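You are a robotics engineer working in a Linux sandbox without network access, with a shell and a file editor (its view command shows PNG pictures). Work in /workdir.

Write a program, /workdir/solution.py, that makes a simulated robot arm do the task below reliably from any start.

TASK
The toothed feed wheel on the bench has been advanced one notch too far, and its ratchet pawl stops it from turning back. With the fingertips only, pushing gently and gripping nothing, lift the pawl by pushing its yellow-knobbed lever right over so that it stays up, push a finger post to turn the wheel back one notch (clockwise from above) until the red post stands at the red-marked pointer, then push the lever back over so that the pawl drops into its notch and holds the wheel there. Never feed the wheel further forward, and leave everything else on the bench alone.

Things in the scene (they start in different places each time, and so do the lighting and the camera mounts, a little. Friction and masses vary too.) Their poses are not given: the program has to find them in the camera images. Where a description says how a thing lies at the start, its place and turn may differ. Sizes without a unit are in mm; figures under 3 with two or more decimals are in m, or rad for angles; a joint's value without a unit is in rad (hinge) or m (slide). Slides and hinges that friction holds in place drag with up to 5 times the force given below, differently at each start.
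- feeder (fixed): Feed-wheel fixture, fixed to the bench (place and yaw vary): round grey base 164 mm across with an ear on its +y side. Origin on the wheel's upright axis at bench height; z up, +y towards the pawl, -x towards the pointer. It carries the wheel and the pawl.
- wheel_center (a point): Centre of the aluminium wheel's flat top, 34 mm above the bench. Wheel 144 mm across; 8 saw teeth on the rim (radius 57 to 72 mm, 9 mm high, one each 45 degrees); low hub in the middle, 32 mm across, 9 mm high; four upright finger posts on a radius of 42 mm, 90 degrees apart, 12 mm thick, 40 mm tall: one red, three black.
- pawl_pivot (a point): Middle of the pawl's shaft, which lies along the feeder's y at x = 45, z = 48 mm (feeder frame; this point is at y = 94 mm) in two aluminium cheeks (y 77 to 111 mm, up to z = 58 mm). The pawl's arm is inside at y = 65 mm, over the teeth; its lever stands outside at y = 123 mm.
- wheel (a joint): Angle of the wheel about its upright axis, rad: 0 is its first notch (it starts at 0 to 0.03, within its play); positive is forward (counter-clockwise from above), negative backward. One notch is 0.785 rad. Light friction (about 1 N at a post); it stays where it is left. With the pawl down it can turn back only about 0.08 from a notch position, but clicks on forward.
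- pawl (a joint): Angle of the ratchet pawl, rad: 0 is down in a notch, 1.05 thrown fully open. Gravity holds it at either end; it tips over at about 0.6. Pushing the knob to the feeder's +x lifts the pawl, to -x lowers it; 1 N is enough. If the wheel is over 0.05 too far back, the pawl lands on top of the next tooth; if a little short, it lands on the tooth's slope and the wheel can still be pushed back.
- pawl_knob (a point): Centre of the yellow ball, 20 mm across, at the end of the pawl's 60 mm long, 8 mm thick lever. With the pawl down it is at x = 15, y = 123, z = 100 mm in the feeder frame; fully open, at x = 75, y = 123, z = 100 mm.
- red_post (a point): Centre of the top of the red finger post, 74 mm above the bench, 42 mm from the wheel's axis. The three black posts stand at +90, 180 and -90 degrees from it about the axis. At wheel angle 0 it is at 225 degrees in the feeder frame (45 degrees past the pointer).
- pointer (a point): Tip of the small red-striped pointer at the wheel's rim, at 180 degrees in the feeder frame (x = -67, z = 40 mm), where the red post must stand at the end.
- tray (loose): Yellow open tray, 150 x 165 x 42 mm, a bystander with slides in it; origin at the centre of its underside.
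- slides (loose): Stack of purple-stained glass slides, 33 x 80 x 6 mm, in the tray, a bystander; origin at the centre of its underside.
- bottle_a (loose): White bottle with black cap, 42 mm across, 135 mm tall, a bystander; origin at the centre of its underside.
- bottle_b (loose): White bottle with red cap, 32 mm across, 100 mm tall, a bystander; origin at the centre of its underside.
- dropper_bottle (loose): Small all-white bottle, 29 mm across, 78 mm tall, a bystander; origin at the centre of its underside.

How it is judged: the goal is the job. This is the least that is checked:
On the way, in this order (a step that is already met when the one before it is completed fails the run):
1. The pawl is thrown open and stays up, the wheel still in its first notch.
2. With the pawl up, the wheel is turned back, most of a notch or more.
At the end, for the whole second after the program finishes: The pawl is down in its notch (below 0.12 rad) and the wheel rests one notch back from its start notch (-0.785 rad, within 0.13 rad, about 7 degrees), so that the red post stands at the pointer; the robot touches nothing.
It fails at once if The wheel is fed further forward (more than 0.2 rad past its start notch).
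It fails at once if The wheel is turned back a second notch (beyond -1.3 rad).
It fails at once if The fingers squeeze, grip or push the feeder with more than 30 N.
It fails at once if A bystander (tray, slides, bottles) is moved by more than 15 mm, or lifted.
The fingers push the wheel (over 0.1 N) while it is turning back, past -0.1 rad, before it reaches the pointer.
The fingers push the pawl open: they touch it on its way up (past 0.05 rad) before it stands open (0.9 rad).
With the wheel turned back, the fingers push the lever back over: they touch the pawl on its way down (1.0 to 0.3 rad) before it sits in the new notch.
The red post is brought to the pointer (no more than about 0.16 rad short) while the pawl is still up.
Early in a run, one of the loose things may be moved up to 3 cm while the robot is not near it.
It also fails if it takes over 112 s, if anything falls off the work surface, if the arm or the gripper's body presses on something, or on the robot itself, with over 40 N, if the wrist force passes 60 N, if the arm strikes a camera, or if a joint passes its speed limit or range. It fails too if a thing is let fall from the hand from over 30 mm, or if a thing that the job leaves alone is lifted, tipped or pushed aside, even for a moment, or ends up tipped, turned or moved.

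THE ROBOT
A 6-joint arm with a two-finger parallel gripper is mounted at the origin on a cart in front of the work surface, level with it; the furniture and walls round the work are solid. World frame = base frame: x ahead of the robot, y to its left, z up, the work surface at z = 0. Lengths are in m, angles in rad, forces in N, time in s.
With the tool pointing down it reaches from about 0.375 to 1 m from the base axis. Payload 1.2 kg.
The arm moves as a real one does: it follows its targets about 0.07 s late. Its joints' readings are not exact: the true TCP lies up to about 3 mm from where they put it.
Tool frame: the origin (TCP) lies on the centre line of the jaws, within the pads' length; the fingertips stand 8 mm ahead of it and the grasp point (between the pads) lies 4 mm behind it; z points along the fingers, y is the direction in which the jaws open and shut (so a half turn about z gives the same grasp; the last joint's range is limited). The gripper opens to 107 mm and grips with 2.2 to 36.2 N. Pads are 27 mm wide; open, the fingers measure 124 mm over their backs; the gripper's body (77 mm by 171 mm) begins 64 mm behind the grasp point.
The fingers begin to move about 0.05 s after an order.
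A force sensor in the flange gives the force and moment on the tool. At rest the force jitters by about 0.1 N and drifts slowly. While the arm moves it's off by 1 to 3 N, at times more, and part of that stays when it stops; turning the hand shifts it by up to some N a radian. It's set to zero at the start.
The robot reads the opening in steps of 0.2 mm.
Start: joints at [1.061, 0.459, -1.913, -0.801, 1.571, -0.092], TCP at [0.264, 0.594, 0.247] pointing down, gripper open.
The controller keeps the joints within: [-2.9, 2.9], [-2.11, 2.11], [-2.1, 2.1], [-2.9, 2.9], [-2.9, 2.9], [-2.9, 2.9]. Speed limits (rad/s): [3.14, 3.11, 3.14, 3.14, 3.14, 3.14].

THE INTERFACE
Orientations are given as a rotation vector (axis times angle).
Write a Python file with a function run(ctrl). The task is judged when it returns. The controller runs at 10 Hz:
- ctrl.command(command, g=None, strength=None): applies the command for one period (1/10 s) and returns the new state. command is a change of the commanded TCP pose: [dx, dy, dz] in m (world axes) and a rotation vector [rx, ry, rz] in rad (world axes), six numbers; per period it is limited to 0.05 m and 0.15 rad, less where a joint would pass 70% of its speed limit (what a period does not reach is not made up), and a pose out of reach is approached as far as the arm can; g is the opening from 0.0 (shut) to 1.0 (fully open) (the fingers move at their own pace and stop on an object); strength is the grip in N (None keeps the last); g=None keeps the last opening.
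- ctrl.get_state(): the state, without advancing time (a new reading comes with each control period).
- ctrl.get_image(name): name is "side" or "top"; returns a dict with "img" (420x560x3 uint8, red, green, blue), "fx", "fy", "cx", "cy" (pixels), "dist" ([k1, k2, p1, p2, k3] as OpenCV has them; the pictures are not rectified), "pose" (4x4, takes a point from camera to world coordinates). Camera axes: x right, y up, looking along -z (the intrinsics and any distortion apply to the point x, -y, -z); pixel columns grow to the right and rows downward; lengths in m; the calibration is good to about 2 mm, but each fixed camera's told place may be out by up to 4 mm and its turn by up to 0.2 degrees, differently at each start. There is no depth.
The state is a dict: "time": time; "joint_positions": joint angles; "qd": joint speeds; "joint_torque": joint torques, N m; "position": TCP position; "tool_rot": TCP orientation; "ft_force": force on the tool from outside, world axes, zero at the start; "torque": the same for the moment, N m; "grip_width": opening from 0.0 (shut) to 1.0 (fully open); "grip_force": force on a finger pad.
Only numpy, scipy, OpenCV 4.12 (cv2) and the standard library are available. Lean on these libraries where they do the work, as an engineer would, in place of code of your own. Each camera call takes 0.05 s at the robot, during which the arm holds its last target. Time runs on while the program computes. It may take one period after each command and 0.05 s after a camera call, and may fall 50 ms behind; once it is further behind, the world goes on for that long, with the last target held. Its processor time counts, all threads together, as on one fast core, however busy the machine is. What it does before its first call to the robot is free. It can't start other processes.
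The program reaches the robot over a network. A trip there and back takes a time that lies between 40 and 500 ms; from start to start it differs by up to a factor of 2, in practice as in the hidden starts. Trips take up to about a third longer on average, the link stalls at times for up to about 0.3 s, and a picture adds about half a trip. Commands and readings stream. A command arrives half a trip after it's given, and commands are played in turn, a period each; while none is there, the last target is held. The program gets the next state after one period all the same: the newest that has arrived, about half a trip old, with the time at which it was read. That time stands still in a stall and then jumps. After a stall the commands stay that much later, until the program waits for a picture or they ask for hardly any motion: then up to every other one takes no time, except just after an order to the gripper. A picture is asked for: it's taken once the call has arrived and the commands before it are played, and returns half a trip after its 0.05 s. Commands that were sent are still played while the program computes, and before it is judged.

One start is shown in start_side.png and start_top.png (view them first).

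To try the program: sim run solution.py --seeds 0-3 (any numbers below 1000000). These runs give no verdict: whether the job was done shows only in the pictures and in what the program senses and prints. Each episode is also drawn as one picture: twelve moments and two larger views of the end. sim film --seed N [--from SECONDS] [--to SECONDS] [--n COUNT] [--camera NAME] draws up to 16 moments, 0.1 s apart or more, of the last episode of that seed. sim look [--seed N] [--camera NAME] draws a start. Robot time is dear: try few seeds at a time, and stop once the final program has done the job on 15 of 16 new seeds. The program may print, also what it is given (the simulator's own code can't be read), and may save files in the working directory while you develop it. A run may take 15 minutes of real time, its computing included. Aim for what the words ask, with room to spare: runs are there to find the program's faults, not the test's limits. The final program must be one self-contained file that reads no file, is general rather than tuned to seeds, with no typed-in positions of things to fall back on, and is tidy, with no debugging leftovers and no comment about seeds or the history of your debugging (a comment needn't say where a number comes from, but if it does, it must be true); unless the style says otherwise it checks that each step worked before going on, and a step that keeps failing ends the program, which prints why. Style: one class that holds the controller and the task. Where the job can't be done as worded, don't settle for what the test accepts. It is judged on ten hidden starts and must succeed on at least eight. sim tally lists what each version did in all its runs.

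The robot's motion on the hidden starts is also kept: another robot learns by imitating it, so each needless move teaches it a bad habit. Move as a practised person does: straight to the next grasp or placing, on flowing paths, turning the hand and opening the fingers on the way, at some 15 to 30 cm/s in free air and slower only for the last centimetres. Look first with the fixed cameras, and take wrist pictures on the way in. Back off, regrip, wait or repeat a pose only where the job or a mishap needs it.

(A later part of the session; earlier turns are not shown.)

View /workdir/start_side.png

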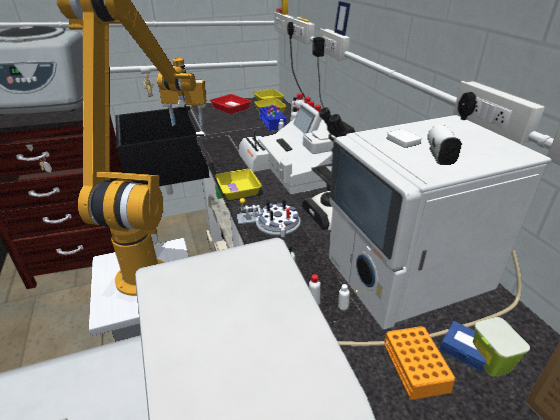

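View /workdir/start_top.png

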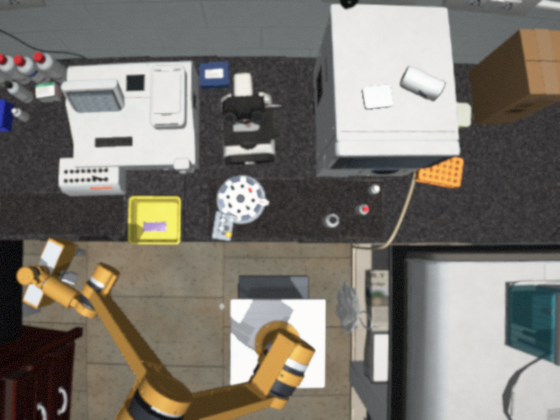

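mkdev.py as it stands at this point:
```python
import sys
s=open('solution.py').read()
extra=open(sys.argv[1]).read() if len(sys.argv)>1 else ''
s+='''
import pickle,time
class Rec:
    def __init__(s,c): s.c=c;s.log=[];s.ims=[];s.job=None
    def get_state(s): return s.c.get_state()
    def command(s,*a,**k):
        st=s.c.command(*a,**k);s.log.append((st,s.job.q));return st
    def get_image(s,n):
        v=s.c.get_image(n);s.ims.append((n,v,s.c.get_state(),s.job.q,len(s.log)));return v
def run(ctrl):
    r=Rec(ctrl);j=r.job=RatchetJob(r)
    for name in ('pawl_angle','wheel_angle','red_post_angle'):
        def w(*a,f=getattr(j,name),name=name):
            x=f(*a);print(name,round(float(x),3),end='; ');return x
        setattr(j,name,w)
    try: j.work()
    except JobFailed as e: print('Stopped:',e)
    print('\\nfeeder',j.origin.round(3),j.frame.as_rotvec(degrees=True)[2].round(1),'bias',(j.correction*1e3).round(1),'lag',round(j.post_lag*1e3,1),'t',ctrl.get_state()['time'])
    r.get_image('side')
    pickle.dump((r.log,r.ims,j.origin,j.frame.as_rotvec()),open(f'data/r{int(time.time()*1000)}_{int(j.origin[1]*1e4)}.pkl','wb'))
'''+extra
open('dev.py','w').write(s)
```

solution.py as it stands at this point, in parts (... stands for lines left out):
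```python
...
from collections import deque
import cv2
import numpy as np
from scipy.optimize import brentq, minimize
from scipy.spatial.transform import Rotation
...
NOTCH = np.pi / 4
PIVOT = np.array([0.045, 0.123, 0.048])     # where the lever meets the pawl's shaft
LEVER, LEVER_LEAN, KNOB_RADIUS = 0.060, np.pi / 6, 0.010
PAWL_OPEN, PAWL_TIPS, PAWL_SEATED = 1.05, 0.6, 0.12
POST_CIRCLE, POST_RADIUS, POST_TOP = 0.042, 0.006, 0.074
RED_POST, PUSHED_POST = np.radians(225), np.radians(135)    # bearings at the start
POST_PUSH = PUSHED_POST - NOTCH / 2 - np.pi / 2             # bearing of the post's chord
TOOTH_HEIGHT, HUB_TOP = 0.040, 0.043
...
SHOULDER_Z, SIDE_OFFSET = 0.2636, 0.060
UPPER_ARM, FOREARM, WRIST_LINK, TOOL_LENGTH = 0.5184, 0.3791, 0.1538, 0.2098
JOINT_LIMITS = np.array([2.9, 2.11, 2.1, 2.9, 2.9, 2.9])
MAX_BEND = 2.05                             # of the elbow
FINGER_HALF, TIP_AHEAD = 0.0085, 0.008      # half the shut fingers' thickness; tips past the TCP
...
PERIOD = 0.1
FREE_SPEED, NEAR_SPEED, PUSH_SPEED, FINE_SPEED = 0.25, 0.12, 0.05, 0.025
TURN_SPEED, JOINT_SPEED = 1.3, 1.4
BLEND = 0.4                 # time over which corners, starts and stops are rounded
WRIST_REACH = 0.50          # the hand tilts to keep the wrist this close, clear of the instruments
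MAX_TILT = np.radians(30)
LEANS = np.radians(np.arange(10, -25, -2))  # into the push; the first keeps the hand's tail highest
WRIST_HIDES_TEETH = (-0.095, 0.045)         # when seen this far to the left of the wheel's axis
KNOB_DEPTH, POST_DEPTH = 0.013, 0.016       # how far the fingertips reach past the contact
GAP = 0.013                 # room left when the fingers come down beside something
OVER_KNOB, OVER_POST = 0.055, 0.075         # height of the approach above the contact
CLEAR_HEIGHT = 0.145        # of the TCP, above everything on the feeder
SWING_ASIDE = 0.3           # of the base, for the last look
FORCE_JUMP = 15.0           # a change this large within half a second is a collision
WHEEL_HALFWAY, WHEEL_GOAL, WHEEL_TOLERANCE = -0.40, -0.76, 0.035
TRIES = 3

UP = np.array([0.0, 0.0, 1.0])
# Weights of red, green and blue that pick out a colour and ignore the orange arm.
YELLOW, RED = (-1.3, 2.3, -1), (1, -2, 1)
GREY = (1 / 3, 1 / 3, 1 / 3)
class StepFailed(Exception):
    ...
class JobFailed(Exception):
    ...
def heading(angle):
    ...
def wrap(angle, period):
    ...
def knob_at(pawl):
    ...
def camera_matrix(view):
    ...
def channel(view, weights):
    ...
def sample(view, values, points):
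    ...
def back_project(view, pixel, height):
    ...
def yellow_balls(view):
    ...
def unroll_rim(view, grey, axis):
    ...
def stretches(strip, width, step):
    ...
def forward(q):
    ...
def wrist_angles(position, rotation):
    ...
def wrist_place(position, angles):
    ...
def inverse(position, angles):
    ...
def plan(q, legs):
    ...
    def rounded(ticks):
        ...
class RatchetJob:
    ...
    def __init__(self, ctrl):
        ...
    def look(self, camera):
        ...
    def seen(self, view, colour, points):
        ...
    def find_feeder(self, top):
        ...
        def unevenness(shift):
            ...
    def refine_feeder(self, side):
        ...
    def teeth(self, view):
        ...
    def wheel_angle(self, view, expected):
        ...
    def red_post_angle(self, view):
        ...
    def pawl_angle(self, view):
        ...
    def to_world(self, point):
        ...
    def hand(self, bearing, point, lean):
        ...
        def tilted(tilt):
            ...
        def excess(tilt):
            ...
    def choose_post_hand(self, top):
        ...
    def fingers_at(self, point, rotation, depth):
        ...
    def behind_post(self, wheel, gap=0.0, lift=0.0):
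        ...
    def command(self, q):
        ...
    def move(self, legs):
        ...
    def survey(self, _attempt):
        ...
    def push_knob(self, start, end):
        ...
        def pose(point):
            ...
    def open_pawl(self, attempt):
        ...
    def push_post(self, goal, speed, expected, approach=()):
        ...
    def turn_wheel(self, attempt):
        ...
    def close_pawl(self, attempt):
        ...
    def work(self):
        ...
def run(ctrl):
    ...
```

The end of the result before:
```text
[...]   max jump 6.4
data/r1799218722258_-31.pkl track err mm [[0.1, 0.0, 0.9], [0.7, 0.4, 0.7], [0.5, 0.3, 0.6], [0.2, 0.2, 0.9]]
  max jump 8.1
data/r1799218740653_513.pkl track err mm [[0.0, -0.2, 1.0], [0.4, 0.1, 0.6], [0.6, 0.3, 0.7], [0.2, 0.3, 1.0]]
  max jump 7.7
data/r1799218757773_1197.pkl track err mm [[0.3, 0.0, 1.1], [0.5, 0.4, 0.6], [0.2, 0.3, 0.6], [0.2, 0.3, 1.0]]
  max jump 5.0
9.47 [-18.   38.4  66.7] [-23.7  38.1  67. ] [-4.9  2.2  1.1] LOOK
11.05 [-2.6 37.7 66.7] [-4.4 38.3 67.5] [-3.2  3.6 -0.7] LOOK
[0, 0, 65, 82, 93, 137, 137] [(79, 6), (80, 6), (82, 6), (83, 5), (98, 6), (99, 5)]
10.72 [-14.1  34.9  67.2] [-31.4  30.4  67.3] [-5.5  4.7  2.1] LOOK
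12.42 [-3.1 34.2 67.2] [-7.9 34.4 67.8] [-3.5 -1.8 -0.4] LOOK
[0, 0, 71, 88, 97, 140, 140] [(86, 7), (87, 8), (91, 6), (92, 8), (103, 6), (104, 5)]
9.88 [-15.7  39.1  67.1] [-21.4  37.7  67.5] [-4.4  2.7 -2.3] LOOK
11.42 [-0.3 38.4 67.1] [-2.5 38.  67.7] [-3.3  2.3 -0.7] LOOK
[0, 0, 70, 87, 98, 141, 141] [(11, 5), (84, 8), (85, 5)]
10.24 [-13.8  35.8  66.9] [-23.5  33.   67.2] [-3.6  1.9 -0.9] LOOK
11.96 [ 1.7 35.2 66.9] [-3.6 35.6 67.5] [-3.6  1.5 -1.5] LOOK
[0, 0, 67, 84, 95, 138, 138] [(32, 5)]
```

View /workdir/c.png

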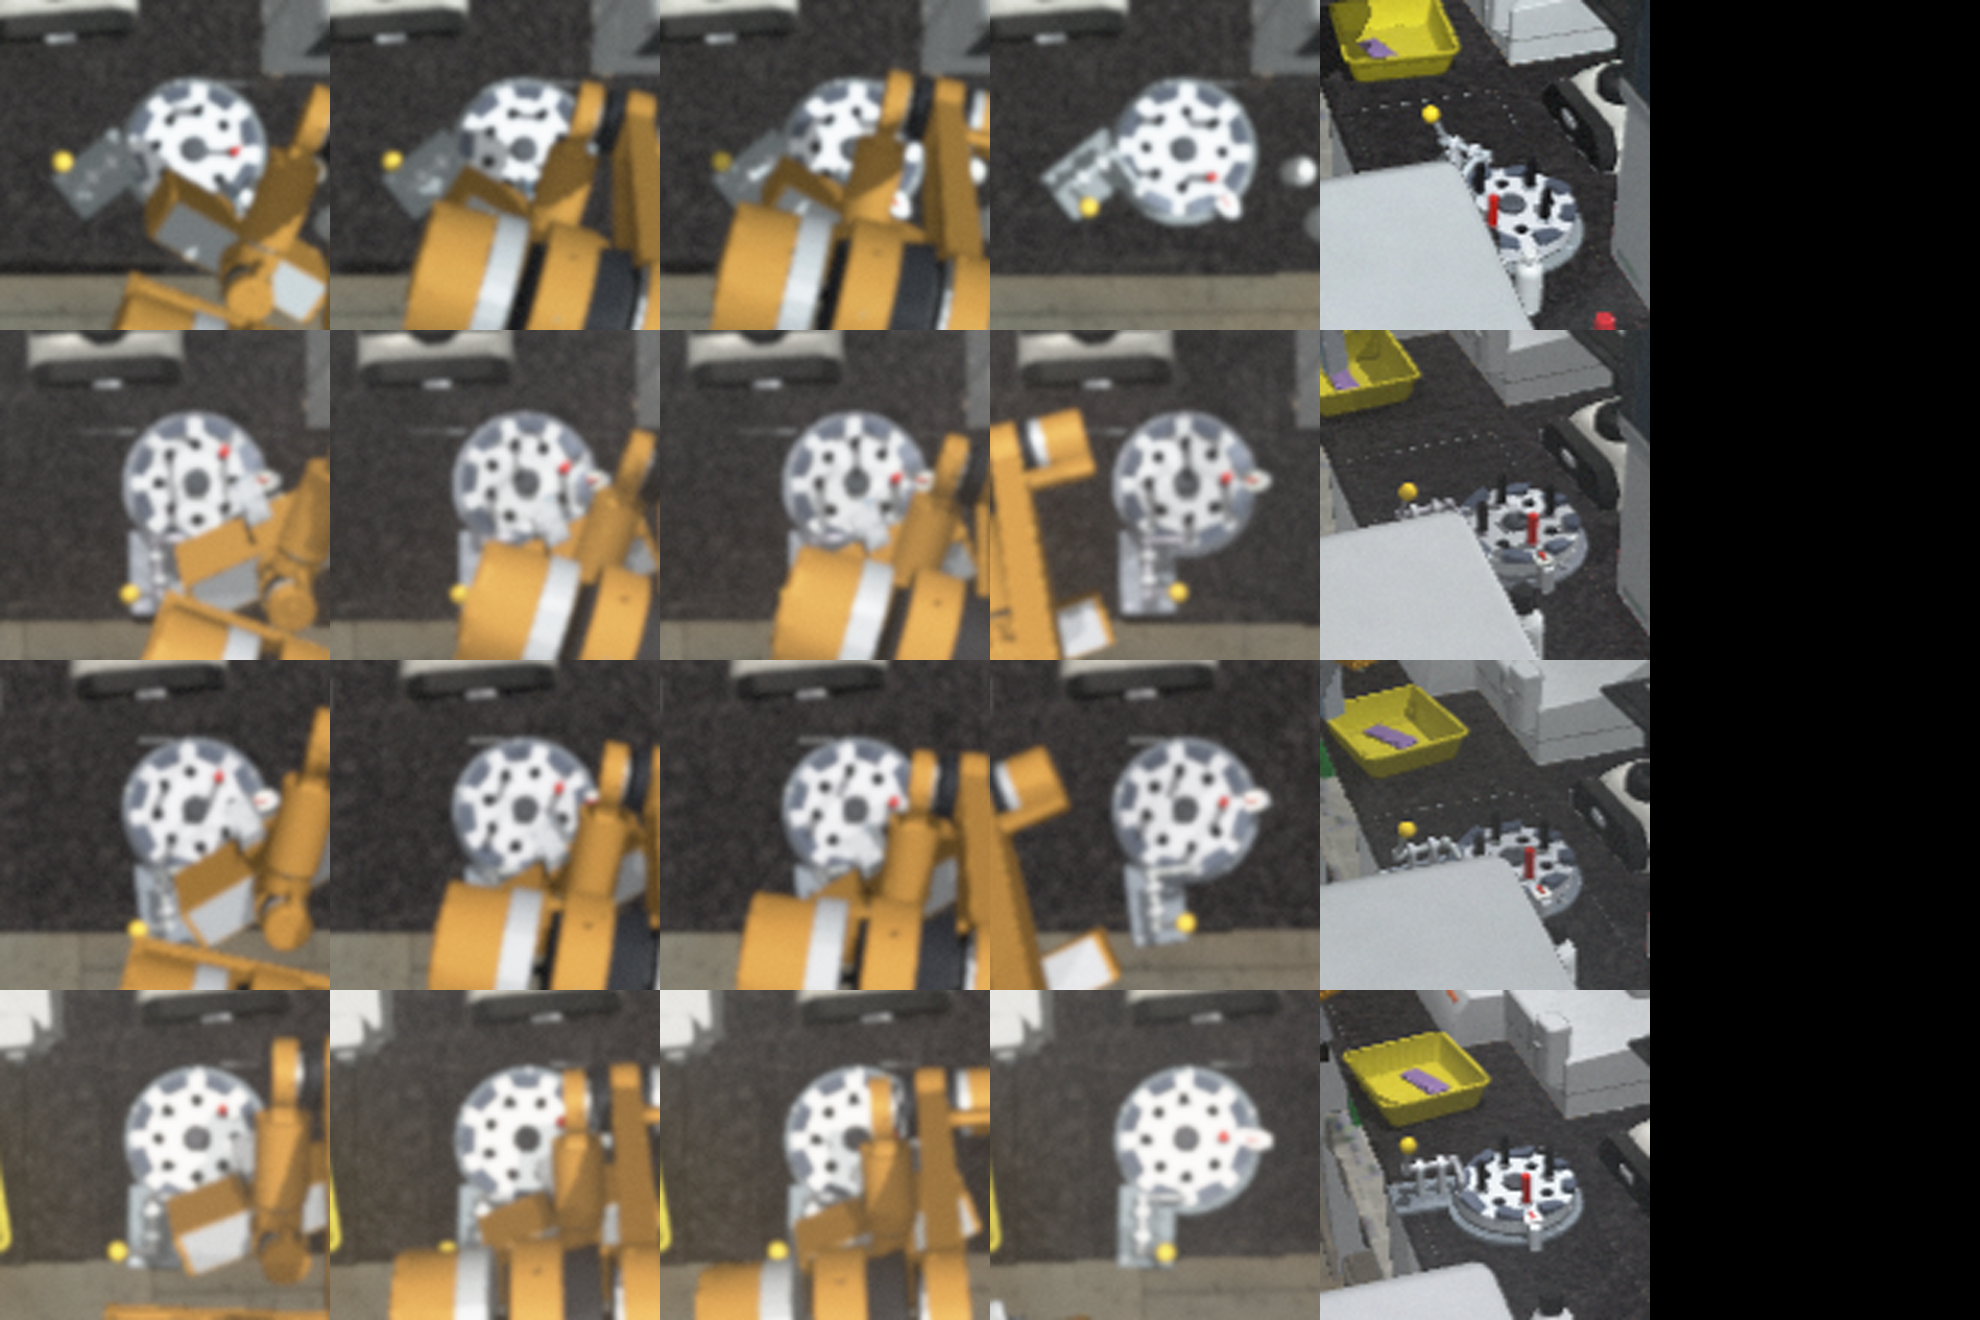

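```bash
cd /workdir; sed -i 's/-0.40, -0.76, 0.035/-0.40, -0.775, 0.035/' solution.py
cat > inj.txt <<'E'
_pk=RatchetJob.push_knob;_n=[0]
def pk(self,a,b):
    _n[0]+=1
    if _n[0]==1: b=0.36
    if _n[0]==3: b=0.74
    _pk(self,a,b)
RatchetJob.push_knob=pk
_cm=RatchetJob.command;_k=[0]
def cm(self,q):
    s=dict(_cm(self,q))
    if s['position'][2]<.08 and not _k[0]: _k[0]=1;s['ft_force']=s['ft_force']+[0,0,20]
    return s
RatchetJob.command=cm
E
python3 mkdev.py inj.txt; sim run dev.py --seeds 13; cat solution.py; awk 'length>100' solution.py
```

```text
seed 13: ran (29.19 s)
  peaks (forces smoothed over 0.04 s; joint_speed as a share of its limit): {'wrist_N': 6.54, 'joint_speed': 0.49}
  printed:
    pawl_angle 0.01; open_pawl, try 1: the pawl has not stayed open; it is at 0.01 rad
    pawl_angle 1.07; turn_wheel, try 1: the hand met something hard
    wheel_angle -0.41; wheel_angle -0.768; pawl_angle 1.06; close_pawl, try 1: the pawl has not dropped; it is at 1.06 rad
    pawl_angle 0.0; red_post_angle -0.75; wheel_angle -0.768; Done: the pawl is in its notch and the wheel has turned -0.768 rad
    
    feeder [0.492 0.18  0.   ] 81.2 bias [0. 0. 0.] lag -0.2 t 27.325
seed 13 drawn, picture: /workdir/pics/film_14_13.png
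1 run
"""Turn a ratcheted feed wheel back one notch, pushing with the shut fingers.

The fixed cameras give the feeder's pose.  The hand throws the pawl open, pushes a finger
post while the top camera gauges the wheel by its teeth, and throws the pawl shut again.
Units are m, rad, s and N.  Points on the feeder are given in the feeder's frame.
"""
from collections import deque

import cv2
import numpy as np
from scipy.optimize import brentq, minimize
from scipy.spatial.transform import Rotation

# The feeder.
NOTCH = np.pi / 4
PIVOT = np.array([0.045, 0.123, 0.048])     # where the lever meets the pawl's shaft
LEVER, LEVER_LEAN, KNOB_RADIUS = 0.060, np.pi / 6, 0.010
PAWL_OPEN, PAWL_TIPS, PAWL_SEATED = 1.05, 0.6, 0.12
POST_CIRCLE, POST_RADIUS, POST_TOP = 0.042, 0.006, 0.074
RED_POST, PUSHED_POST = np.radians(225), np.radians(135)    # bearings at the start
POST_PUSH = PUSHED_POST - NOTCH / 2 - np.pi / 2             # bearing of the post's chord
TOOTH_HEIGHT, HUB_TOP = 0.040, 0.043

# The arm; its lengths are fitted to its own joint and TCP readings.
SHOULDER_Z, SIDE_OFFSET = 0.2636, 0.060
UPPER_ARM, FOREARM, WRIST_LINK, TOOL_LENGTH = 0.5184, 0.3791, 0.1538, 0.2098
JOINT_LIMITS = np.array([2.9, 2.11, 2.1, 2.9, 2.9, 2.9])
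MAX_BEND = 2.05                             # of the elbow
FINGER_HALF, TIP_AHEAD = 0.0085, 0.008      # half the shut fingers' thickness; tips past the TCP

# The motion.
PERIOD = 0.1
FREE_SPEED, NEAR_SPEED, PUSH_SPEED, FINE_SPEED = 0.25, 0.12, 0.05, 0.025
TURN_SPEED, JOINT_SPEED = 1.3, 1.4
BLEND = 0.4                 # time over which corners, starts and stops are rounded
WRIST_REACH = 0.50          # the hand tilts to keep the wrist this close, clear of the instruments
MAX_TILT = np.radians(30)
LEANS = np.radians(np.arange(10, -25, -2))  # into the push; the first keeps the hand's tail highest
WRIST_HIDES_TEETH = (-0.095, 0.045)         # when seen this far to the left of the wheel's axis
KNOB_DEPTH, POST_DEPTH = 0.013, 0.016       # how far the fingertips reach past the contact
GAP = 0.013                 # room left when the fingers come down beside something
OVER_KNOB, OVER_POST = 0.055, 0.075         # height of the approach above the contact
CLEAR_HEIGHT = 0.145        # of the TCP, above everything on the feeder
SWING_ASIDE = 0.3           # of the base, for the last look
FORCE_JUMP = 15.0           # a change this large within half a second is a collision
WHEEL_HALFWAY, WHEEL_GOAL, WHEEL_TOLERANCE = -0.40, -0.775, 0.035
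TRIES = 3

UP = np.array([0.0, 0.0, 1.0])
# Weights of red, green and blue that pick out a colour and ignore the orange arm.
YELLOW, RED = (-1.3, 2.3, -1), (1, -2, 1)
GREY = (1 / 3, 1 / 3, 1 / 3)


class StepFailed(Exception):
    """A step did not work and may be tried again; the message says why."""


class JobFailed(Exception):
    """The job cannot go on; the message says why."""


def heading(angle):
    """Horizontal unit vector(s) at the given bearing(s)."""
    return np.stack([np.cos(angle), np.sin(angle), np.zeros_like(angle)], axis=-1)


def wrap(angle, period):
    return (angle + period / 2) % period - period / 2


def knob_at(pawl):
    """Centre of the knob at the given pawl angle(s)."""
    lean = np.asarray(pawl) - LEVER_LEAN
    return PIVOT + LEVER * np.stack([np.sin(lean), np.zeros_like(lean), np.cos(lean)], axis=-1)


def camera_matrix(view):
    return np.array([[view["fx"], 0, view["cx"]], [0, view["fy"], view["cy"]], [0, 0, 1]])


def channel(view, weights):
    return view["img"].astype(np.float32) @ np.float32(weights)


def sample(view, values, points):
    """Entries of an image-sized array where the view sees the given world points."""
    pose = view["pose"]
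    local = (points.reshape(-1, 3) - pose[:3, 3]) @ pose[:3, :3] * [1, -1, -1]
    pixels = cv2.projectPoints(local, np.zeros(3), np.zeros(3), camera_matrix(view),
                               view["dist"])[0]
    pixels = pixels.reshape(-1, points.shape[-2], 2).astype(np.float32)
    return cv2.remap(values, pixels, None, cv2.INTER_LINEAR).reshape(points.shape[:-1])


def back_project(view, pixel, height):
    """World point at the given height that the view sees at the pixel."""
    pose = view["pose"]
    x, y = cv2.undistortPoints(np.array([[pixel]], float), camera_matrix(view), view["dist"])[0, 0]
    ray = pose[:3, :3] @ [x, -y, -1]
    return pose[:3, 3] + ray * (height - pose[2, 3]) / ray[2]


def yellow_balls(view):
    """World positions of the round yellow blobs that could be the knob with the pawl down."""
    yellow = cv2.GaussianBlur(channel(view, YELLOW), (0, 0), 0.8)
    _, _, boxes, pixels = cv2.connectedComponentsWithStats(np.uint8(yellow > 28))
    balls = []
    for (_, _, width, height, area), pixel in zip(boxes[1:], pixels[1:]):
        ball = back_project(view, pixel, knob_at(0.0)[2])
        radius = np.sqrt(area / np.pi) * np.linalg.norm(ball - view["pose"][:3, 3]) / view["fx"]
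        if abs(width - height) <= 2 and 0.6 < radius / KNOB_RADIUS < 1.5:
            balls.append(ball)
    return balls


def unroll_rim(view, grey, axis):
    """The toothed rim about a point on the axis: a row per radius, a column per half degree."""
    ring = np.linspace(0.052, 0.068, 6)[:, None, None] * heading(np.radians(np.arange(0, 360, 0.5)))
    return sample(view, grey, ring + [axis[0], axis[1], TOOTH_HEIGHT])


def stretches(strip, width, step):
    """Windows along a closed strip, one per row, with zero mean and unit norm."""
    columns = (np.arange(0, strip.shape[1], step)[:, None] + np.arange(width)) % strip.shape[1]
    rows = strip.T[columns].reshape(len(columns), -1)
    rows = rows - rows.mean(1, keepdims=True)
    return rows / (np.linalg.norm(rows, axis=1, keepdims=True) + 1e-6)


def forward(q):
    """TCP position and orientation at the given joint angles."""
    upper, fore = q[1], q[1] - q[2]
    link = fore + q[3] - np.pi / 2
    rotation = Rotation.from_euler("ZYX", [q[0], link, q[4] + np.pi / 2]) \
        * Rotation.from_euler("z", q[5])
    radial = UPPER_ARM * np.sin(upper) + FOREARM * np.sin(fore) + WRIST_LINK * np.cos(link)
    height = UPPER_ARM * np.cos(upper) + FOREARM * np.cos(fore) - WRIST_LINK * np.sin(link)
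    head = Rotation.from_euler("z", q[0]).apply([radial, SIDE_OFFSET, SHOULDER_Z + height])
    return head + rotation.apply([0, 0, TOOL_LENGTH]), rotation


def wrist_angles(position, rotation):
    """Pitch of the wrist link and joints 5 and 6 for a TCP pose, with the link folded back
    towards the base: only so does the hand reach the feeder pointing down."""
    head = position - rotation.apply([0, 0, TOOL_LENGTH])
    base = np.arctan2(head[1], head[0]) - np.arcsin(SIDE_OFFSET / np.hypot(*head[:2]))
    local = Rotation.from_euler("ZY", [base, np.pi]).inv() * rotation
    return local.as_euler("YXZ") + [np.pi, -np.pi / 2, 0]


def wrist_place(position, angles):
    """Base angle, and the wrist's reach and height from the shoulder."""
    link, roll, _ = angles
    ahead, aside, above = Rotation.from_euler("y", link).apply(
        [WRIST_LINK, SIDE_OFFSET - TOOL_LENGTH * np.cos(roll), -TOOL_LENGTH * np.sin(roll)])
    radial = np.sqrt(position[0] ** 2 + position[1] ** 2 - aside ** 2)
    base = np.arctan2(position[1], position[0]) - np.arctan2(aside, radial)
    return base, radial - ahead, position[2] - above - SHOULDER_Z


def inverse(position, angles):
    """Joint angles for a TCP position and wrist angles, or as near as the elbow bends."""
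    base, reach, height = wrist_place(position, angles)
    cosine = (reach ** 2 + height ** 2 - UPPER_ARM ** 2 - FOREARM ** 2) / (2 * UPPER_ARM * FOREARM)
    bend = np.arccos(np.clip(cosine, np.cos(MAX_BEND), 1))
    upper = np.arctan2(reach, height) \
        - np.arctan2(FOREARM * np.sin(bend), UPPER_ARM + FOREARM * np.cos(bend))
    q = np.array([base, upper, -bend, angles[0] + np.pi / 2 - upper - bend, *angles[1:]])
    if np.any(np.abs(q) > JOINT_LIMITS):
        raise JobFailed(f"the arm cannot reach {np.round(position, 3)}")
    return q


def plan(q, legs):
    """Joint angles, one row per period, from q along straight legs of (TCP pose, speed), with
    rounded corners."""
    path, times = [q], [0.0]
    last, last_rotation = forward(q)
    for (goal, goal_rotation), speed in legs:
        start = np.r_[last, q[1] - q[2] + q[3] - np.pi / 2, q[4:]]
        end = np.r_[goal, wrist_angles(goal, goal_rotation)]
        for point in np.linspace(start, end, 2 + int(np.linalg.norm(goal - last) / 0.015))[1:]:
            q = inverse(point[:3], point[3:])
            position, rotation = forward(q)
            times.append(times[-1] + max(np.linalg.norm(position - last) / speed,
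                                         (rotation * last_rotation.inv()).magnitude() / TURN_SPEED,
                                         np.abs(q - path[-1]).max() / JOINT_SPEED))
            path.append(q)
            last, last_rotation = position, rotation

    def rounded(ticks):
        window = ticks[:, None] - np.linspace(0, BLEND, 17)
        return np.stack([np.interp(window, times, joint).mean(1)
                         for joint in np.transpose(path)], axis=1)

    ticks = np.arange(1, np.ceil((times[-1] + BLEND) / PERIOD) + 1) * PERIOD
    if path[0][4] > 0:
        # Folding the wrist takes joint 5 through zero, a singularity: step right across it.
        crossing = np.interp(0.0, -rounded(ticks)[:, 4].clip(-1, 1), ticks)
        ticks = np.r_[0, ticks] + (crossing + PERIOD / 2) % PERIOD
    return rounded(ticks)


class RatchetJob:
    """Holds the controller and does the job."""

    def __init__(self, ctrl):
        self.ctrl = ctrl
        self.q = np.array(ctrl.get_state()["joint_positions"])  # joints of the commanded pose
        self.trail = deque([self.q], maxlen=25)     # the latest commanded joints
        self.forces = deque(maxlen=6)               # the latest force readings
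        self.way_out = []                           # legs that take the fingers clear
        self.origin = self.frame = None             # the feeder's pose, as the top camera has it
        self.correction = np.zeros(3)               # to that place, from the side camera
        self.tooth = None                           # look of one notch of the rim at the start
        self.first_teeth = None                     # the teeth as read at the start
        self.post_hand = None                       # the hand's orientation at the post
        self.post_lag = 0.0                         # extra travel that the post is found to need
        self.wheel = 0.0                            # the wheel's turn since the start

    # Seeing

    def look(self, camera):
        view = dict(self.ctrl.get_image(camera))
        view["pose"], view["dist"] = np.array(view["pose"], float), np.array(view["dist"], float)
        return view

    def seen(self, view, colour, points):
        """Colour values in a top view at points on the feeder."""
        return sample(view, channel(view, colour), self.origin + points @ self.frame.as_matrix().T)

    def find_feeder(self, top):
        """Pose the feeder from the yellow knob and the dark hub on the bright wheel."""
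        grey = channel(top, GREY)
        down = knob_at(0.0)
        span = np.hypot(*down[:2])
        circle = heading(np.linspace(0, 2 * np.pi, 12, endpoint=False))
        best, knob, hub = 0.0, None, None
        for ball in yellow_balls(top):
            centres = ball + np.vstack([(span + slack) * heading(np.radians(np.arange(0, 360, 1.5)))
                                        for slack in (-0.004, 0.0, 0.004)])
            centres[:, 2] = HUB_TOP
            dark, bright, bench = (sample(top, grey, centres[:, None] + radius * circle)
                                   for radius in (0.008, 0.026, 0.100))
            score = np.percentile(bright, 20, axis=1) - np.maximum(dark.max(1), np.median(bench, 1))
            if score.max() > best:
                best, knob, hub = score.max(), ball, centres[score.argmax()]
        if best < 25:
            raise StepFailed("the top camera does not show the wheel and the yellow knob")

        def unevenness(shift):
            notches = np.split(unroll_rim(top, grey, hub + [*shift, 0]), 8, axis=1)
            return np.abs(notches - np.median(notches, axis=0)).mean()

        # Seen from the true axis, all notches look alike.
        shift = minimize(unevenness, [0, 0], method="Nelder-Mead", options={
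            "initial_simplex": [[-0.002, -0.002], [0.003, 0], [0, 0.003]],
            "xatol": 1e-4, "fatol": 1.0}).x
        hub = hub + [*shift, 0]
        if abs(np.hypot(*(knob - hub)[:2]) - span) > 0.010:
            raise StepFailed("the knob is not where a lowered pawl would hold it")
        self.origin = hub * [1, 1, 0]
        self.frame = Rotation.from_euler(
            "z", np.arctan2(*(knob - hub)[1::-1]) - np.arctan2(down[1], down[0]))
        self.tooth = np.median(np.split(unroll_rim(top, grey, hub), 8, axis=1), axis=0)
        self.first_teeth = self.teeth(top)

    def refine_feeder(self, side):
        """Average in the side camera's fix of the knob, if it has one: its calibration error is
        independent.  The fix counts for less along its slanting line of sight."""
        knob = self.origin + self.frame.apply(knob_at(0.0))
        ray = knob - side["pose"][:3, 3]
        weight = np.eye(2) - np.outer(ray[:2], ray[:2]) / (ray @ ray)
        for ball in yellow_balls(side):
            if np.linalg.norm(ball - knob) < 0.02:
                self.correction[:2] = np.linalg.solve(np.eye(2) + weight,
                                                      weight @ (ball - knob)[:2])

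    def teeth(self, view):
        """For each stretch of the rim, how far its teeth are turned and how like teeth it looks."""
        width, step = self.tooth.shape[1], 6
        rim = unroll_rim(view, channel(view, GREY), self.origin)
        match = stretches(rim, width, step) @ stretches(self.tooth, width, 1).T
        return (np.arange(len(match)) * step - match.argmax(1)) * NOTCH / width, match.max(1)

    def wheel_angle(self, view, expected):
        """The wheel's turn since the start, taken within half a notch of the expected one, from
        the stretches of the rim that are plainest both now and at the start."""
        (now, quality), (first, first_quality) = self.teeth(view), self.first_teeth
        turns, quality = now - first, np.minimum(quality, first_quality)
        if quality.max() < 0.85:
            raise StepFailed("the wheel's teeth are hidden from the top camera")
        best = turns[quality.argmax()]
        turn = best + np.median(wrap(turns[quality > quality.max() - 0.03] - best, NOTCH))
        return expected + wrap(turn - expected, NOTCH)

    def red_post_angle(self, view):
        """The wheel's angle from the red post: coarse, but it tells the notches apart."""
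        angles = np.radians(np.arange(-180, 180.0))
        red = self.seen(view, RED, POST_CIRCLE * heading(RED_POST + angles) + POST_TOP * UP)
        if red.max() < 40:
            raise StepFailed("the red post is hidden from the top camera")
        return angles[red.argmax()]

    def pawl_angle(self, view):
        """The pawl's angle, from where the knob stands on its arc."""
        angles = np.arange(-0.2, PAWL_OPEN + 0.2, 0.01)
        knobs = knob_at(angles)[:, None]
        circle = heading(np.linspace(0, 2 * np.pi, 16, endpoint=False))
        disc = np.vstack([0.004 * circle, 0.008 * circle])
        contrast = self.seen(view, YELLOW, knobs + disc).mean(1) \
            - np.median(self.seen(view, YELLOW, knobs + 0.016 * circle), 1)
        if contrast.max() < 15:
            raise StepFailed("the knob is hidden from the top camera")
        return angles[contrast.argmax()]

    # Moving

    def to_world(self, point):
        return self.origin + self.correction + self.frame.apply(point)

    def hand(self, bearing, point, lean):
        """Orientation for a push along the bearing with the fingers' backs, leaning into the push
        and tilted about it as far as keeps the wrist drawn in when the hand is at the point."""
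        position = self.to_world(point)

        def tilted(tilt):
            return self.frame * Rotation.from_euler("ZYX", [bearing, lean, -tilt]) \
                * Rotation.from_euler("ZY", [-np.pi / 2, np.pi])

        def excess(tilt):
            return wrist_place(position, wrist_angles(position, tilted(tilt)))[1] - WRIST_REACH

        if excess(0.0) < 0:
            return tilted(0.0)
        return tilted(MAX_TILT if excess(MAX_TILT) > 0 else brentq(excess, 0.0, MAX_TILT))

    def choose_post_hand(self, top):
        """Lean the hand so that the wrist leaves the top camera a stretch of teeth to see."""
        eye = top["pose"][:3, 3]
        first = POST_CIRCLE * heading(PUSHED_POST + NOTCH / 2) + POST_TOP * UP
        for lean in LEANS:
            self.post_hand = self.hand(POST_PUSH, first, lean)
            position, rotation = self.behind_post(WHEEL_GOAL)
            base, reach, height = wrist_place(position, wrist_angles(position, rotation))
            ray = reach * heading(base) + (SHOULDER_Z + height) * UP - eye
            hidden = eye + ray * (TOOTH_HEIGHT - eye[2]) / ray[2]
            left = (hidden - self.to_world(np.zeros(3))) @ heading(base + np.pi / 2)
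            if not WRIST_HIDES_TEETH[0] < left < WRIST_HIDES_TEETH[1]:
                return

    def fingers_at(self, point, rotation, depth):
        """TCP pose with the point on the fingers' centre line and the tips a depth beyond it."""
        return self.to_world(point) + rotation.apply([0, 0, depth - TIP_AHEAD]), rotation

    def behind_post(self, wheel, gap=0.0, lift=0.0):
        """Pose with the fingers a gap behind the post when the wheel is at the given angle."""
        backward_lean = max(0.0, self.post_hand.apply(UP) @ self.frame.apply(heading(POST_PUSH)))
        behind = POST_RADIUS + FINGER_HALF + POST_DEPTH * backward_lean + gap - self.post_lag
        rolled = -POST_RADIUS * (wheel + NOTCH / 2)     # the post rolls along the fingers' backs
        point = POST_CIRCLE * heading(PUSHED_POST + wheel) - behind * heading(POST_PUSH) \
            + rolled * heading(POST_PUSH + np.pi / 2)
        return self.fingers_at(point + (POST_TOP + lift) * UP, self.post_hand, POST_DEPTH)

    def command(self, q):
        (start, start_rotation), (goal, goal_rotation) = forward(self.q), forward(q)
        self.q = q
        step = np.r_[goal - start, (goal_rotation * start_rotation.inv()).as_rotvec()]
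        return self.ctrl.command(step, g=0.0, strength=5.0)

    def move(self, legs):
        """Take the way out of the last contact, then follow the legs.  A collision makes the arm
        retrace its path to where it was free."""
        rows, self.way_out = plan(self.q, self.way_out + legs), []
        for q in rows:
            state = self.command(q)
            self.trail.append(q)
            self.forces.append(np.array(state["ft_force"]))
            off_path = np.abs(np.array(self.trail) - state["joint_positions"]).max(1)
            if off_path.min() > 0.25:
                raise JobFailed("the arm has left its planned path")
            if np.linalg.norm(self.forces[-1] - self.forces[0]) > FORCE_JUMP:
                for earlier in list(self.trail)[max(off_path.argmin() - 5, 0):][::-1]:
                    self.command(earlier)
                    self.trail.append(earlier)
                self.forces.clear()
                position, rotation = forward(self.q)
                self.way_out = [((np.r_[position[:2], CLEAR_HEIGHT], rotation), NEAR_SPEED)]
                raise StepFailed("the hand met something hard")

    # The job

    def survey(self, _attempt):
        """Find the feeder with the fixed cameras."""
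        top = self.look("top")
        self.find_feeder(top)
        self.refine_feeder(self.look("side"))
        self.choose_post_hand(top)

    def push_knob(self, start, end):
        """Come down behind the knob and push it from one pawl angle to another.  The knob rises
        steeply at first and would jam against level fingers, so they come in rising too."""
        along = np.sign(end - start) * heading(0.0)
        touch, pushed = knob_at([start, end]) - (KNOB_RADIUS + FINGER_HALF) * along
        ready = touch - GAP * along - 0.013 * UP
        risen = touch + GAP * along + 0.006 * UP
        rotation = self.hand(0.0, min(ready, pushed, key=lambda point: point[0]), 0.0)

        def pose(point):
            return self.fingers_at(point, rotation, KNOB_DEPTH)

        self.move([(pose(ready + OVER_KNOB * UP), FREE_SPEED), (pose(ready), NEAR_SPEED),
                   (pose(risen), PUSH_SPEED), (pose(pushed), PUSH_SPEED)])
        self.way_out = [(pose(pushed - GAP * along + 0.03 * UP), FREE_SPEED)]

    def open_pawl(self, attempt):
        """Throw the pawl open, and check it from above the post, where the knob is in view."""
        self.push_knob(0.0, 0.86 + 0.06 * attempt)
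        self.move([(self.behind_post(0.0, GAP, OVER_POST + 0.025 * attempt), FREE_SPEED)])
        pawl = self.pawl_angle(self.look("top"))
        if pawl < 0.9:
            raise StepFailed(f"the pawl has not stayed open; it is at {pawl:.2f} rad")

    def push_post(self, goal, speed, expected, approach=()):
        """Push the wheel towards the goal, and learn from its turn where the post really is."""
        self.move([*approach, (self.behind_post(goal), speed)])
        self.way_out = [(self.behind_post(goal, GAP / 2, 0.005), NEAR_SPEED),
                        (self.behind_post(goal, GAP / 2, OVER_POST), FREE_SPEED)]
        self.wheel = self.wheel_angle(self.look("top"), expected)
        if self.wheel > -0.05:
            raise StepFailed("the wheel has not moved")
        self.post_lag += POST_CIRCLE * (np.sin(self.wheel + NOTCH / 2) - np.sin(goal + NOTCH / 2))

    def turn_wheel(self, attempt):
        """Push the post halfway, which the cameras' errors cannot make too far, then the rest."""
        gap = GAP + 0.003 * attempt
        approach = [(self.behind_post(self.wheel, gap, OVER_POST), FREE_SPEED)] if attempt else []
        approach += [(self.behind_post(self.wheel, gap), NEAR_SPEED),
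                     (self.behind_post(self.wheel), PUSH_SPEED)]
        goal = min(self.wheel, WHEEL_HALFWAY)
        self.push_post(goal, PUSH_SPEED, min(self.wheel, 0.03 - NOTCH / 2), approach)
        for _ in range(TRIES):
            self.way_out = []
            self.push_post(WHEEL_GOAL, FINE_SPEED, (self.wheel + WHEEL_GOAL) / 2)
            if self.wheel < WHEEL_GOAL + WHEEL_TOLERANCE:
                return
        raise StepFailed(f"the wheel stays short of the pointer, at {self.wheel:.2f} rad")

    def close_pawl(self, attempt):
        """Throw the pawl shut, swing the arm aside and check the pawl and the wheel."""
        self.push_knob(PAWL_OPEN, 0.28 - 0.06 * attempt)
        position, rotation = self.way_out[-1][0]
        aside = Rotation.from_euler("z", SWING_ASIDE + 0.1 * attempt)
        self.move([((aside.apply(position) + OVER_KNOB * UP, aside * rotation), FREE_SPEED)])
        view = self.look("top")
        pawl = self.pawl_angle(view)
        if pawl > PAWL_TIPS:
            raise StepFailed(f"the pawl has not dropped; it is at {pawl:.2f} rad")
        self.wheel = self.wheel_angle(view, self.red_post_angle(view))
        if pawl > PAWL_SEATED or abs(self.wheel + NOTCH) > 0.1:
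            raise JobFailed(f"the pawl is not in the right notch: it is at {pawl:.2f} rad and "
                            f"the wheel has turned {self.wheel:.2f} rad")

    def work(self):
        """Do the steps in turn, giving each a few tries."""
        for step in (self.survey, self.open_pawl, self.turn_wheel, self.close_pawl):
            for attempt in range(TRIES):
                try:
                    step(attempt)
                    break
                except StepFailed as failure:
                    print(f"{step.__name__}, try {attempt + 1}: {failure}")
            else:
                if self.way_out:
                    self.move([])
                raise JobFailed(f"{step.__name__} failed {TRIES} times")
        print(f"Done: the pawl is in its notch and the wheel has turned {self.wheel:.3f} rad")


def run(ctrl):
    try:
        RatchetJob(ctrl).work()
    except JobFailed as failure:
        print("Stopped:", failure)
```

```bash
cd /workdir; sim run solution.py --seeds 1000-1007
```

```text
seed 1000: ran (18.92 s)
  peaks (forces smoothed over 0.04 s; joint_speed as a share of its limit): {'wrist_N': 6.93, 'joint_speed': 0.55}
  printed:
    Done: the pawl is in its notch and the wheel has turned -0.777 rad
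seed 1001: ran (19.19 s)
  peaks (forces smoothed over 0.04 s; joint_speed as a share of its limit): {'wrist_N': 5.55, 'joint_speed': 0.54}
  printed:
    Done: the pawl is in its notch and the wheel has turned -0.768 rad
seed 1002: ran (18.16 s)
  peaks (forces smoothed over 0.04 s; joint_speed as a share of its limit): {'wrist_N': 7.09, 'joint_speed': 0.55}
  printed:
    Done: the pawl is in its notch and the wheel has turned -0.785 rad
seed 1003: ran (18.02 s)
  peaks (forces smoothed over 0.04 s; joint_speed as a share of its limit): {'wrist_N': 7.02, 'joint_speed': 0.53}
  printed:
    Done: the pawl is in its notch and the wheel has turned -0.777 rad
seed 1004: ran (18.53 s)
  peaks (forces smoothed over 0.04 s; joint_speed as a share of its limit): {'wrist_N': 7.04, 'joint_speed': 0.55}
  printed:
    Done: the pawl is in its notch and the wheel has turned -0.777 rad
seed 1005: ran (17.65 s)
  peaks (forces smoothed over 0.04 s; joint_speed as a share of its limit): {'wrist_N': 4.19, 'joint_speed': 0.53}
  printed:
    Done: the pawl is in its notch and the wheel has turned -0.768 rad
seed 1006: ran (19.26 s)
  peaks (forces smoothed over 0.04 s; joint_speed as a share of its limit): {'wrist_N': 3.44, 'joint_speed': 0.5}
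  printed:
    Done: the pawl is in its notch and the wheel has turned -0.777 rad
seed 1007: ran (18.34 s)
  peaks (forces smoothed over 0.04 s; joint_speed as a share of its limit): {'wrist_N': 3.98, 'joint_speed': 0.52}
  printed:
    Done: the pawl is in its notch and the wheel has turned -0.768 rad
seed 1000 drawn, picture: /workdir/pics/film_22_1000.png
seed 1001 drawn, picture: /workdir/pics/film_22_1001.png
seed 1002 drawn, picture: /workdir/pics/film_22_1002.png
seed 1003 drawn, picture: /workdir/pics/film_22_1003.png
seed 1004 drawn, picture: /workdir/pics/film_22_1004.png
seed 1005 drawn, picture: /workdir/pics/film_22_1005.png
seed 1006 drawn, picture: /workdir/pics/film_22_1006.png
seed 1007 drawn, picture: /workdir/pics/film_22_1007.png
8 run
```

```bash
cd /workdir; sim run solution.py --seeds 1008-1015; sim tally; python3 -c "
import cv2,glob,numpy as np
fs=sorted(glob.glob('pics/film_*_10[01]?.png'),key=lambda f:f[-8:]);print(len(fs))
o=[cv2.resize(cv2.imread(f)[830:960,130:430],None,fx=1.6,fy=1.6,interpolation=cv2.INTER_CUBIC) for f in fs]
cv2.imwrite('c.png',np.vstack([np.hstack(o[i:i+4]) for i in range(0,16,4)]))"; sim film --seed 1002 --from 1 --to 17 --n 16 --camera side
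```

View /workdir/c.png

View /workdir/pics/film_22_1002.png

```text
seed 1008: ran (19.55 s)
  peaks (forces smoothed over 0.04 s; joint_speed as a share of its limit): {'wrist_N': 7.99, 'joint_speed': 0.54}
  printed:
    Done: the pawl is in its notch and the wheel has turned -0.777 rad
seed 1009: ran (19.24 s)
  peaks (forces smoothed over 0.04 s; joint_speed as a share of its limit): {'wrist_N': 5.58, 'joint_speed': 0.53}
  printed:
    Done: the pawl is in its notch and the wheel has turned -0.768 rad
seed 1010: ran (17.94 s)
  peaks (forces smoothed over 0.04 s; joint_speed as a share of its limit): {'wrist_N': 9.69, 'joint_speed': 0.54}
  printed:
    Done: the pawl is in its notch and the wheel has turned -0.777 rad
seed 1011: ran (17.47 s)
  peaks (forces smoothed over 0.04 s; joint_speed as a share of its limit): {'wrist_N': 6.64, 'joint_speed': 0.55}
  printed:
    Done: the pawl is in its notch and the wheel has turned -0.777 rad
seed 1012: ran (17.42 s)
  peaks (forces smoothed over 0.04 s; joint_speed as a share of its limit): {'wrist_N': 6.96, 'joint_speed': 0.53}
  printed:
    Done: the pawl is in its notch and the wheel has turned -0.768 rad
seed 1013: ran (19.0 s)
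  peaks (forces smoothed over 0.04 s; joint_speed as a share of its limit): {'wrist_N': 5.32, 'joint_speed': 0.56}
  printed:
    Done: the pawl is in its notch and the wheel has turned -0.777 rad
seed 1014: ran (18.43 s)
  peaks (forces smoothed over 0.04 s; joint_speed as a share of its limit): {'wrist_N': 8.85, 'joint_speed': 0.54}
  printed:
    Done: the pawl is in its notch and the wheel has turned -0.785 rad
seed 1015: ran (19.32 s)
  peaks (forces smoothed over 0.04 s; joint_speed as a share of its limit): {'wrist_N': 7.32, 'joint_speed': 0.55}
  printed:
    Done: the pawl is in its notch and the wheel has turned -0.768 rad
seed 1008 drawn, picture: /workdir/pics/film_30_1008.png
seed 1009 drawn, picture: /workdir/pics/film_30_1009.png
seed 1010 drawn, picture: /workdir/pics/film_30_1010.png
seed 1011 drawn, picture: /workdir/pics/film_30_1011.png
seed 1012 drawn, picture: /workdir/pics/film_30_1012.png
seed 1013 drawn, picture: /workdir/pics/film_30_1013.png
seed 1014 drawn, picture: /workdir/pics/film_30_1014.png
seed 1015 drawn, picture: /workdir/pics/film_30_1015.png
8 run
version 1, grab.py: 2 runs, on seeds 0-1; peak wrist force 0 N, highest fall 0 mm, largest shift of a thing to be left alone 1 mm
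version 2, hover.py: 1 runs, on seeds 1; peak wrist force 3 N, highest fall 0 mm, largest shift of a thing to be left alone 1 mm
version 3, dev.py: 1 runs, on seeds 1; peak wrist force 24 N, highest fall 0 mm, largest shift of a thing to be left alone 1 mm
version 4, dev.py: 1 runs, on seeds 1; peak wrist force 6 N, highest fall 0 mm, largest shift of a thing to be left alone 1 mm
version 5, dev.py: 4 runs, on seeds 15,25,44,65; peak wrist force 12 N, highest fall 0 mm, largest shift of a thing to be left alone 1 mm
version 6, dev.py: 4 runs, on seeds 25,34,44,65; peak wrist force 7 N, highest fall 0 mm, largest shift of a thing to be left alone 1 mm
version 7, dev.py: 1 runs, on seeds 13; peak wrist force 6 N, highest fall 0 mm, largest shift of a thing to be left alone 1 mm
version 8, solution.py as it stands: 16 runs, on seeds 1000-1015; peak wrist force 10 N, highest fall 0 mm, largest shift of a thing to be left alone 2 mm
16
picture: /workdir/pics/part_0_1002.png
```

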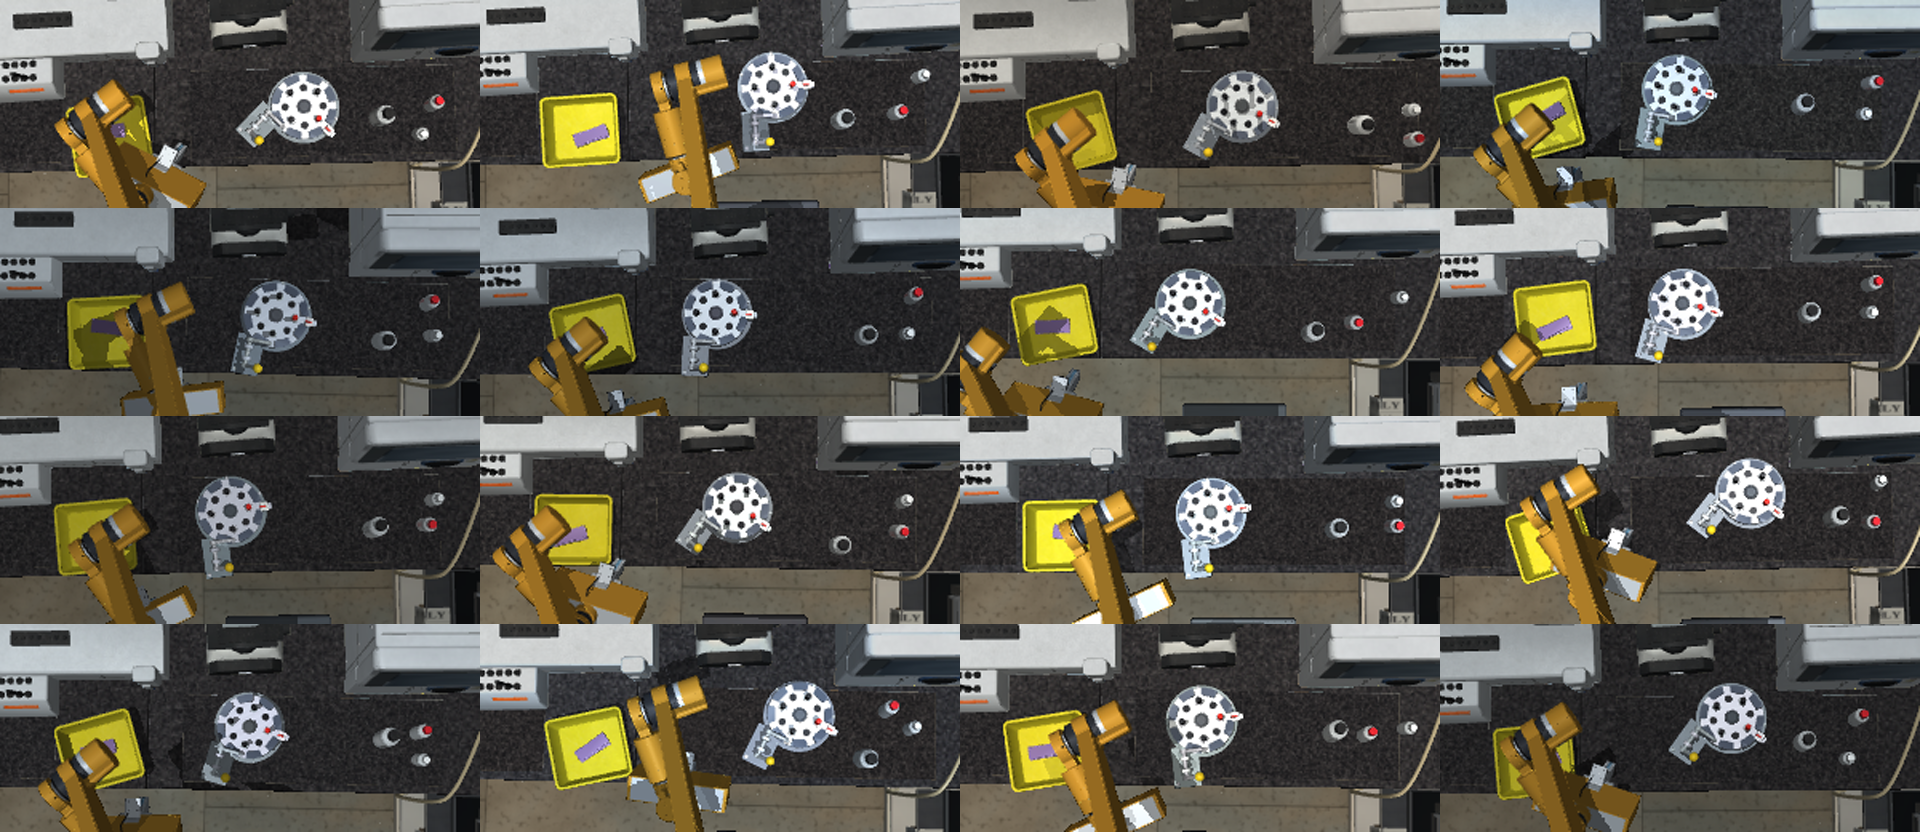

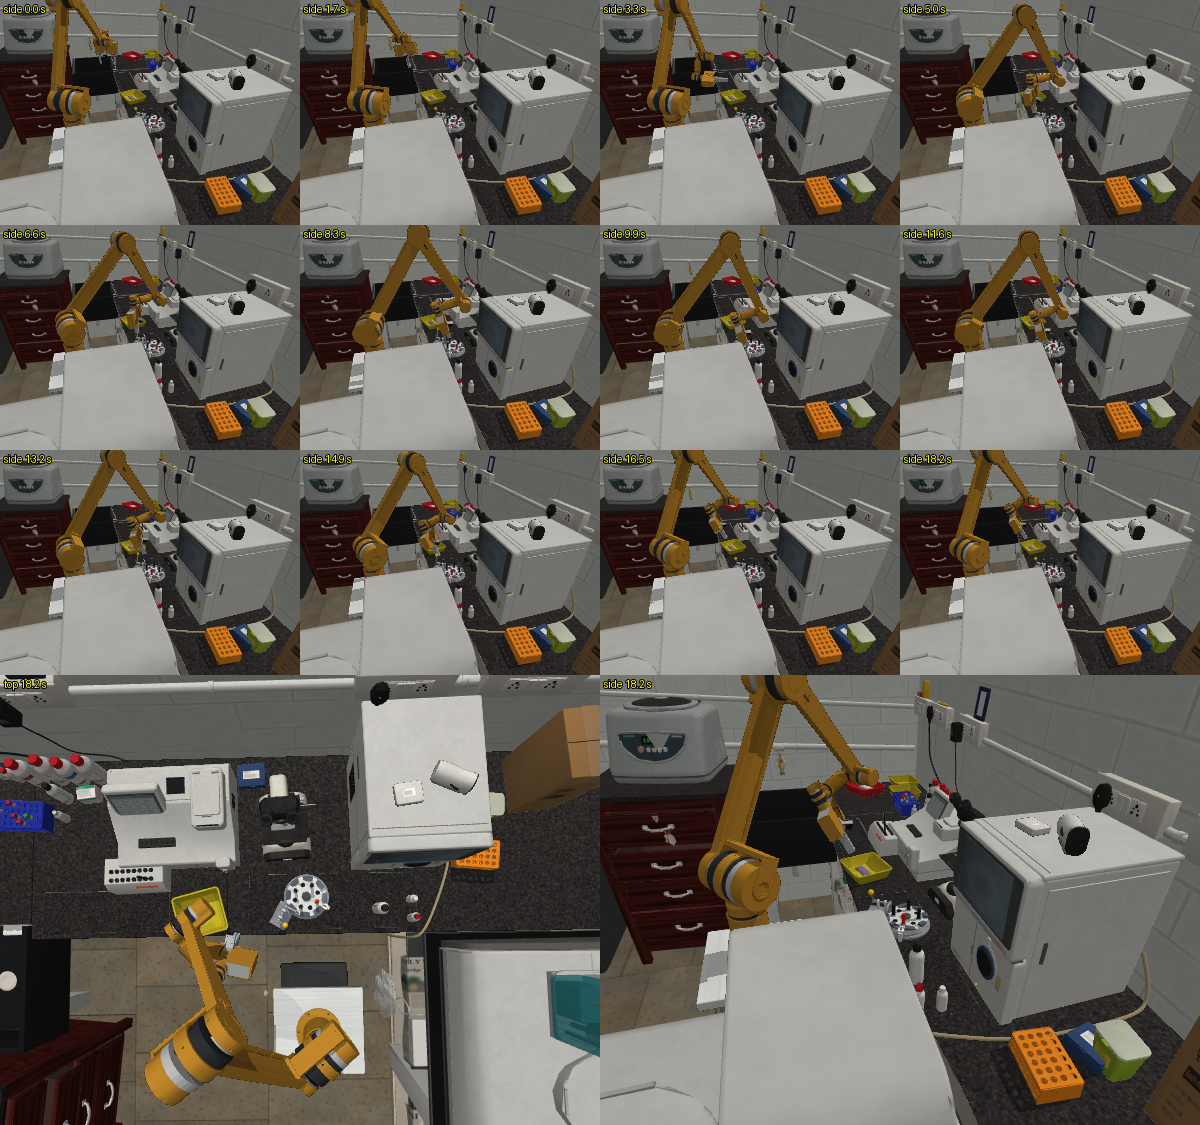

